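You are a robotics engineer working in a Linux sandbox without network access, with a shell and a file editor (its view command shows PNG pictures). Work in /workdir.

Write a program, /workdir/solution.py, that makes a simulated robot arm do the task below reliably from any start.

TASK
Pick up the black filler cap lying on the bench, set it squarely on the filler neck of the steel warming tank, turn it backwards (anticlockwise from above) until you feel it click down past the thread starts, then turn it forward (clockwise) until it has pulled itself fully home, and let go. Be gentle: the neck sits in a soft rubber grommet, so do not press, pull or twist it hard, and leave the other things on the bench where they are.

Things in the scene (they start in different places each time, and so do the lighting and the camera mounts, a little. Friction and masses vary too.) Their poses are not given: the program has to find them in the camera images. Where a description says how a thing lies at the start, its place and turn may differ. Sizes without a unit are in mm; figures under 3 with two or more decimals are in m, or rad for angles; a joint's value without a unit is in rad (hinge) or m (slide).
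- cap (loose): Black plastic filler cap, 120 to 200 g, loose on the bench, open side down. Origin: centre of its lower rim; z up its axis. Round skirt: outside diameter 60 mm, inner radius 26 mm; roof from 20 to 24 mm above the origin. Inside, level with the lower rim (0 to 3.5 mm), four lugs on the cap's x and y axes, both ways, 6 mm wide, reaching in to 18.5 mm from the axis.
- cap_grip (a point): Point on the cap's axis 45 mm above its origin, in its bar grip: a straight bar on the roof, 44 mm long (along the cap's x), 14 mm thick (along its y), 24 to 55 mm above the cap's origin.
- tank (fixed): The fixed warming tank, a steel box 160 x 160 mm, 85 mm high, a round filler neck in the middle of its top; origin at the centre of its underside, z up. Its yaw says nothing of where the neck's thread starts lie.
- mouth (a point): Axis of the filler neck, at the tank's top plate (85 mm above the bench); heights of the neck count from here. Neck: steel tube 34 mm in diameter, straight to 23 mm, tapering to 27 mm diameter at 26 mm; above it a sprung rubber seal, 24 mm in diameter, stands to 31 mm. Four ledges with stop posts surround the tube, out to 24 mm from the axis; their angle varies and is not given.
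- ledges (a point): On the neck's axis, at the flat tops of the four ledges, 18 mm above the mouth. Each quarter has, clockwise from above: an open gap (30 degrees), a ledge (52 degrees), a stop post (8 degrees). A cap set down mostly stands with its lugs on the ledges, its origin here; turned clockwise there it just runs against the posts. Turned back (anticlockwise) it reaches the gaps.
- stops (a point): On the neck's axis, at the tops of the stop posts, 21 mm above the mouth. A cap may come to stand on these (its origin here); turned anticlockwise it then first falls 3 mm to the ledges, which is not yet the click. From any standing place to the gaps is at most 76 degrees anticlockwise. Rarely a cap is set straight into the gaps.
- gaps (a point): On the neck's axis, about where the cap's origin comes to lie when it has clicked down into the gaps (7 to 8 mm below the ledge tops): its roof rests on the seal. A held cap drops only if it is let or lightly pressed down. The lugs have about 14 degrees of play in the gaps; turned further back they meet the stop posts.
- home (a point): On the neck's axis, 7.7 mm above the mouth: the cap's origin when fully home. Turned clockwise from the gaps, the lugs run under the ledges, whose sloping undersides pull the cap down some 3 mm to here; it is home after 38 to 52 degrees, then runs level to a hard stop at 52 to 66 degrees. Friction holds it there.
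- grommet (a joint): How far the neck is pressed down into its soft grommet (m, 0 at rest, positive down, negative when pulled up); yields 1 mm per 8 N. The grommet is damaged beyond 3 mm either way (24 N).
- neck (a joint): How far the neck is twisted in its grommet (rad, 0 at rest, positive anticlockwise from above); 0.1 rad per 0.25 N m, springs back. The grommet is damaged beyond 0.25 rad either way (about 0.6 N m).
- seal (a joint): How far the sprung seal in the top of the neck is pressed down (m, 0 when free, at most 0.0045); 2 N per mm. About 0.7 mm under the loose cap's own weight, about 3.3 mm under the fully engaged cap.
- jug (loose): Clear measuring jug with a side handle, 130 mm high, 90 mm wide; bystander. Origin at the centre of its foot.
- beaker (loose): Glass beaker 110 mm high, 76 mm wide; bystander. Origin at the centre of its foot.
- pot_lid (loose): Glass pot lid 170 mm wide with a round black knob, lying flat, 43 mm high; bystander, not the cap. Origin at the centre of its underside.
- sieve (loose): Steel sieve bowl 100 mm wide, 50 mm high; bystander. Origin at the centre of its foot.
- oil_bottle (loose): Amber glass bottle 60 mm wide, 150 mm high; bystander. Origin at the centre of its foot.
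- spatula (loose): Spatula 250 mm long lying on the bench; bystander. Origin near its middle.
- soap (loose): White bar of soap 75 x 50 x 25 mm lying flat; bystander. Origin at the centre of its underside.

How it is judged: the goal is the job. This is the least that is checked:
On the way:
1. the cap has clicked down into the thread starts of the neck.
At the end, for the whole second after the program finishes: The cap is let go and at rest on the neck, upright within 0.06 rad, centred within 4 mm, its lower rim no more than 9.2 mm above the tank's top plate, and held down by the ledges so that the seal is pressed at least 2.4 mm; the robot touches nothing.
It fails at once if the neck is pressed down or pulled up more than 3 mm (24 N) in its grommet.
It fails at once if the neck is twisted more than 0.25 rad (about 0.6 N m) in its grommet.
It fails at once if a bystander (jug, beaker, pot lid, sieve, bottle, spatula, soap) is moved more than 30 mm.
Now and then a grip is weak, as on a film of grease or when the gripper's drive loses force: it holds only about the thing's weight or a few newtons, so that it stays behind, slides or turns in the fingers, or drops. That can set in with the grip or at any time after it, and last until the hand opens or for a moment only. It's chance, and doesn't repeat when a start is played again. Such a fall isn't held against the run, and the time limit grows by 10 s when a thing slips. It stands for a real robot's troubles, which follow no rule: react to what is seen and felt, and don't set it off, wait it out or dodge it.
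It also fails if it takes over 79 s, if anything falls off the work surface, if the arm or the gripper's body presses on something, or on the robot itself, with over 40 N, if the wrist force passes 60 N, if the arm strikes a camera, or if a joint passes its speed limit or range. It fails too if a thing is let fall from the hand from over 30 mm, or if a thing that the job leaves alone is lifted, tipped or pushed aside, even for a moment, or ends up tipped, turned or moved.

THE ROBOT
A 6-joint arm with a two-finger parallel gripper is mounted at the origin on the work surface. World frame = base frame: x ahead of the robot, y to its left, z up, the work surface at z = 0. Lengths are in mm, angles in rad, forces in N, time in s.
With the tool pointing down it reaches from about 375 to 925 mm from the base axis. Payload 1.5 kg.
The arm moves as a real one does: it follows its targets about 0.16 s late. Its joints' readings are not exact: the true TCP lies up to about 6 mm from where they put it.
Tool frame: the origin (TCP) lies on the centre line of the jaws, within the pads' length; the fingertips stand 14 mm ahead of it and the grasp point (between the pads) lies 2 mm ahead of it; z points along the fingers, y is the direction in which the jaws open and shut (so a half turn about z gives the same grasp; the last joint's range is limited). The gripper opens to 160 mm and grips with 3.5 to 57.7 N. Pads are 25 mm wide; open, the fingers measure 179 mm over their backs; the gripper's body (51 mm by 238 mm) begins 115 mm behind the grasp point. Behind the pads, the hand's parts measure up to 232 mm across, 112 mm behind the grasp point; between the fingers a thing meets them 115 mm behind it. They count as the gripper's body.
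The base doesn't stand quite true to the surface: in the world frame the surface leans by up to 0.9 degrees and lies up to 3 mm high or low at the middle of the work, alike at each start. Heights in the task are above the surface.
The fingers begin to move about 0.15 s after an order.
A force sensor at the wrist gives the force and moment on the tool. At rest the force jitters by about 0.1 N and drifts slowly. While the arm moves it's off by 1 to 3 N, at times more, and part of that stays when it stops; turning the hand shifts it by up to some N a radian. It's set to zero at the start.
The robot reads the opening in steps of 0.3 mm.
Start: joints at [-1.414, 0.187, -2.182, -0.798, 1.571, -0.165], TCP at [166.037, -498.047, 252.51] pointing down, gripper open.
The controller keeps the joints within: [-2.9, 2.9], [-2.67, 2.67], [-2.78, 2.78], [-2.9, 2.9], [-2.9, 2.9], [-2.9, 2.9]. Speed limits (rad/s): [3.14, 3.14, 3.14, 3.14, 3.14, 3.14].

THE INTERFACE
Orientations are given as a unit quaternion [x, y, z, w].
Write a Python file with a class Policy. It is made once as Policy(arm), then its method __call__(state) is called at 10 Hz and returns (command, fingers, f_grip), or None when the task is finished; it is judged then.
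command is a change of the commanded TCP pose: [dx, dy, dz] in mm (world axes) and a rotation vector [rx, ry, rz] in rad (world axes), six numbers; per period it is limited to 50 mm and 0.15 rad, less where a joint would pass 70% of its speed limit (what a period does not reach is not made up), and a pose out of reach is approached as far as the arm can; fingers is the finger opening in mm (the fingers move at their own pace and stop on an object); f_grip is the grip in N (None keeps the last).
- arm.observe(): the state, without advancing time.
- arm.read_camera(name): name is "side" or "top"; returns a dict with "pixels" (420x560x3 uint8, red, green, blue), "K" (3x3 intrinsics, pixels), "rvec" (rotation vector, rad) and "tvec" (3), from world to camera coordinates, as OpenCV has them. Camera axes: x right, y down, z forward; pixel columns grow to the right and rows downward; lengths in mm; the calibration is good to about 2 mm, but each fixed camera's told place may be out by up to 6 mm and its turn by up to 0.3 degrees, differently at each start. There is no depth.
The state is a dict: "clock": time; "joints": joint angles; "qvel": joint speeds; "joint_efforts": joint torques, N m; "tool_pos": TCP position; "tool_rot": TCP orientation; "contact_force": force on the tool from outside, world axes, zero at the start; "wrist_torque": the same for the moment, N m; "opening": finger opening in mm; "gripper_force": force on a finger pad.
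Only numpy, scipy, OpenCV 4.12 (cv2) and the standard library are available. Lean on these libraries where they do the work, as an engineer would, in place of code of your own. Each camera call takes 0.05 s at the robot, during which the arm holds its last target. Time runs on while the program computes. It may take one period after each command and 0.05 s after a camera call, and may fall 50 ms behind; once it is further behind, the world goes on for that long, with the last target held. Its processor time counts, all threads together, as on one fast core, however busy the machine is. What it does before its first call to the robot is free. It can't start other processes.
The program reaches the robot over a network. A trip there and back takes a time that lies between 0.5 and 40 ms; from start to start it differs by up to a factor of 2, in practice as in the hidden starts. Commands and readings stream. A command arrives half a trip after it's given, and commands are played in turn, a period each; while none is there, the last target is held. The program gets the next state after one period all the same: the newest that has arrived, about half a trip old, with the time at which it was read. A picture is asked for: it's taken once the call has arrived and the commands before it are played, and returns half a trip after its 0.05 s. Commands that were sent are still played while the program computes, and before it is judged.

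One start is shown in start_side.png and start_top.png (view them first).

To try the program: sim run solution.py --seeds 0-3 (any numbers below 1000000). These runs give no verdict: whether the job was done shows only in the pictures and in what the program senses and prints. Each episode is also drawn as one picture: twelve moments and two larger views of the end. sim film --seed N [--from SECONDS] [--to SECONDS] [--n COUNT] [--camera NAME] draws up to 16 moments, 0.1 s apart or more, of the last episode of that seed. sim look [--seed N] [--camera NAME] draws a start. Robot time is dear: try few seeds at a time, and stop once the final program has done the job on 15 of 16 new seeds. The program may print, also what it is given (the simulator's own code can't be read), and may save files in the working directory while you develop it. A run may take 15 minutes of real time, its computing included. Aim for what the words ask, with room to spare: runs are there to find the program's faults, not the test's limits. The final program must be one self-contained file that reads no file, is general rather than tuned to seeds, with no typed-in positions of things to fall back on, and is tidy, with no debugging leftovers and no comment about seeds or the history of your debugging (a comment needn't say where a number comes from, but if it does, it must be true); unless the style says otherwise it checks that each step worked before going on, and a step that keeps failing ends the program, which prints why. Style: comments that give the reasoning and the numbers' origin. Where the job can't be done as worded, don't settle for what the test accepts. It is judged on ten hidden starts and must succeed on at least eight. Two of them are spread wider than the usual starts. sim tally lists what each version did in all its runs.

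View /workdir/start_side.png

View /workdir/start_top.png

```bash
cd /workdir; ls -la; sim --help; sim run --help; sim look --help; nproc; python3 -V
```

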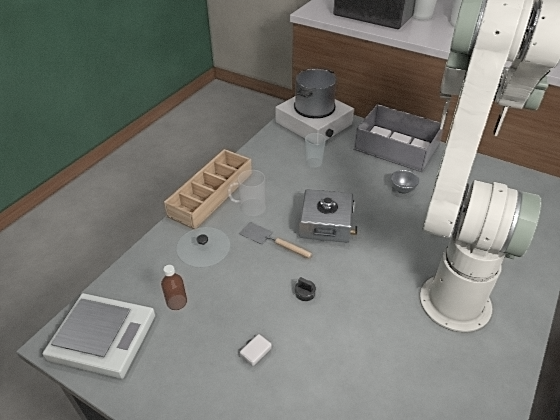

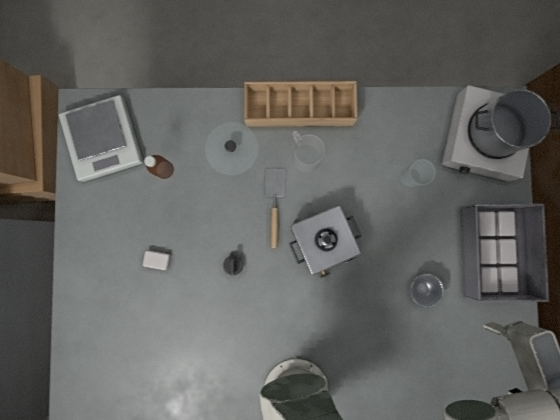

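```text
total 612
drwxr-xr-x  3 agent agent   4096 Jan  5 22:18 .
drwxr-xr-x 23 root  root    4096 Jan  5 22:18 ..
drwxr-xr-x  2 agent agent   4096 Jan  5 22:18 pics
-rw-r--r--  1 agent agent 327056 Jan  1  1970 start_side.png
-rw-r--r--  1 agent agent 285796 Jan  1  1970 start_top.png
usage: sim [-h] {run,look,film,tally} ...

positional arguments:
  {run,look,film,tally}

options:
  -h, --help            show this help message and exit
usage: sim run [-h] [--seeds SEEDS] [--film] program

positional arguments:
  program

options:
  -h, --help     show this help message and exit
  --seeds SEEDS
  --film
usage: sim look [-h] [--seed SEED] [--camera CAMERA]

options:
  -h, --help       show this help message and exit
  --seed SEED
  --camera CAMERA
4
Python 3.13.15
```

```bash
cd /workdir; sim tally; for s in 0 1 2 3; do sim look --seed $s; done; ls -la . pics; sim film --help; python3 -c "import matplotlib; print('mpl')"; pip list 2>/dev/null
```

```text
no runs yet
picture: /workdir/pics/look_1.png
picture: /workdir/pics/look_2.png
picture: /workdir/pics/look_3.png
picture: /workdir/pics/look_4.png
.:
total 612
drwxr-xr-x  3 agent agent   4096 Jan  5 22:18 .
drwxr-xr-x 23 root  root    4096 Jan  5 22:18 ..
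drwxr-xr-x  2 agent agent   4096 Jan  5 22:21 pics
-rw-r--r--  1 agent agent 327056 Jan  1  1970 start_side.png
-rw-r--r--  1 agent agent 285796 Jan  1  1970 start_top.png

pics:
total 1296
drwxr-xr-x 2 agent agent   4096 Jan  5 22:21 .
drwxr-xr-x 3 agent agent   4096 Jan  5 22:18 ..
-rw-r--r-- 1 agent agent 326279 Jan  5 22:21 look_1.png
-rw-r--r-- 1 agent agent 329014 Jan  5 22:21 look_2.png
-rw-r--r-- 1 agent agent 325508 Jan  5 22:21 look_3.png
-rw-r--r-- 1 agent agent 329012 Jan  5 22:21 look_4.png
usage: sim film [-h] [--seed SEED] [--from START] [--to STOP] [--n N]
                [--camera CAMERA]

options:
  -h, --help       show this help message and exit
  --seed SEED
  --from START
  --to STOP
  --n N
  --camera CAMERA
Traceback (most recent call last):
  File "<string>", line 1, in <module>
    import matplotlib; print('mpl')
    ^^^^^^^^^^^^^^^^^
ModuleNotFoundError: No module named 'matplotlib'
```

```bash
cd /workdir; mkdir -p data; cat > grab.py <<'E'
import numpy as np, pickle, time, os
class Policy:
    def __init__(s, arm): s.arm=arm
    def __call__(s, st):
        d={'st':st}
        for n in('top','side'): d[n]=[s.arm.read_camera(n) for _ in range(3)]
        k=len(os.listdir('/workdir/data'))
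        name='/workdir/data/g_%08d.pkl'%(int(d['top'][0]['pixels'].sum())%10**8)
        pickle.dump(d,open(name,'wb')); print(name)
        if k<1:
            print(st)
            for n in('top','side'): print({k:v for k,v in d[n][0].items() if k!='pixels'})
        return None
E
time sim run grab.py --seeds 0-11; ls data pics; sim tally
```

```text
seed 0: ran (1.61 s)
  peaks (forces smoothed over 0.04 s; joint_speed as a share of its limit): {'wrist_N': 0.03, 'joint_speed': 0.0}
  printed:
    /workdir/data/g_71687176.pkl
    {'clock': 0.0, 'joints': array([-1.41415783,  0.19251536, -2.18157469, -0.79189644,  1.57082673,
           -0.16520481]), 'qvel': array([ 7.69530347e-05, -5.51777471e-05,  4.28867081e-05, -7.11297116e-04,
           -1.19334831e-03,  1.16722827e-04]), 'joint_efforts': array([-1.55295498e-01, -3.20190928e+01,  2.16010554e+01, -4.98322279e+00,
           -1.19007852e-02,  5.43960839e-03]), 'tool_pos': array([ 165.744429  , -496.0124564 ,  248.43718265]), 'tool_rot': array([ 0.81125608, -0.58466324, -0.00400144, -0.00405745]), 'contact_force': array([0., 0., 0.]), 'wrist_torque': array([-5.38505407e-05, -7.57694312e-04,  4.58337169e-04]), 'gripper_force': 0.0, 'opening': 159.95399999999998}
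    {'K': array([[402.04874699,   0.        , 282.85100236],
           [  0.        , 402.04874699, 209.52092966],
           [  0.        ,   0.        ,   1.        ]]), 'rvec': array([ 2.17602893, -2.19177225,  0.09008551]), 'tvec': array([  20.9170437 ,  567.00525138, 1184.27754208])}
    {'K': array([[495.29402057,   0.        , 280.71981867],
           [  0.        , 495.29402057, 215.60832687],
           [  0.        ,   0.        ,   1.        ]]), 'rvec': array([ 0.75589306, -2.60590941,  1.11125773]), 'tvec': array([ 484.32862864,  258.23871859, 1391.92352133])}
seed 1: ran (1.61 s)
  peaks (forces smoothed over 0.04 s; joint_speed as a share of its limit): {'wrist_N': 0.03, 'joint_speed': 0.0}
  printed:
    /workdir/data/g_71232191.pkl
seed 2: ran (1.61 s)
  peaks (forces smoothed over 0.04 s; joint_speed as a share of its limit): {'wrist_N': 0.03, 'joint_speed': 0.0}
  printed:
    /workdir/data/g_71298175.pkl
seed 3: ran (1.61 s)
  peaks (forces smoothed over 0.04 s; joint_speed as a share of its limit): {'wrist_N': 0.03, 'joint_speed': 0.0}
  printed:
    /workdir/data/g_69079200.pkl
seed 4: ran (1.61 s)
  peaks (forces smoothed over 0.04 s; joint_speed as a share of its limit): {'wrist_N': 0.03, 'joint_speed': 0.0}
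  printed:
    /workdir/data/g_74537493.pkl
seed 5: ran (1.61 s)
  peaks (forces smoothed over 0.04 s; joint_speed as a share of its limit): {'wrist_N': 0.03, 'joint_speed': 0.0}
  printed:
    /workdir/data/g_67370756.pkl
seed 6: ran (1.61 s)
  peaks (forces smoothed over 0.04 s; joint_speed as a share of its limit): {'wrist_N': 0.03, 'joint_speed': 0.0}
  printed:
    /workdir/data/g_71908122.pkl
seed 7: ran (1.61 s)
  peaks (forces smoothed over 0.04 s; joint_speed as a share of its limit): {'wrist_N': 0.03, 'joint_speed': 0.0}
  printed:
    /workdir/data/g_73686332.pkl
seed 8: ran (1.61 s)
  peaks (forces smoothed over 0.04 s; joint_speed as a share of its limit): {'wrist_N': 0.03, 'joint_speed': 0.0}
  printed:
    /workdir/data/g_71764523.pkl
seed 9: ran (1.61 s)
  peaks (forces smoothed over 0.04 s; joint_speed as a share of its limit): {'wrist_N': 0.03, 'joint_speed': 0.0}
  printed:
    /workdir/data/g_68177828.pkl
seed 10: ran (1.61 s)
  peaks (forces smoothed over 0.04 s; joint_speed as a share of its limit): {'wrist_N': 0.03, 'joint_speed': 0.0}
  printed:
    /workdir/data/g_67008474.pkl
seed 11: ran (1.61 s)
  peaks (forces smoothed over 0.04 s; joint_speed as a share of its limit): {'wrist_N': 0.03, 'joint_speed': 0.0}
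  printed:
    /workdir/data/g_75118250.pkl
12 run
data:
g_67008474.pkl
g_67370756.pkl
g_68177828.pkl
g_69079200.pkl
g_71232191.pkl
g_71298175.pkl
g_71687176.pkl
g_71764523.pkl
g_71908122.pkl
g_73686332.pkl
g_74537493.pkl
g_75118250.pkl

pics:
look_1.png
look_2.png
look_3.png
look_4.png
version 1, grab.py: 12 runs, on seeds 0-11; peak wrist force 0 N, highest fall 0 mm, largest shift of a thing to be left alone 0 mm
The program as it stands hasn't run.

real	0m13.793s
user	0m0.033s
sys	0m0.011s
```

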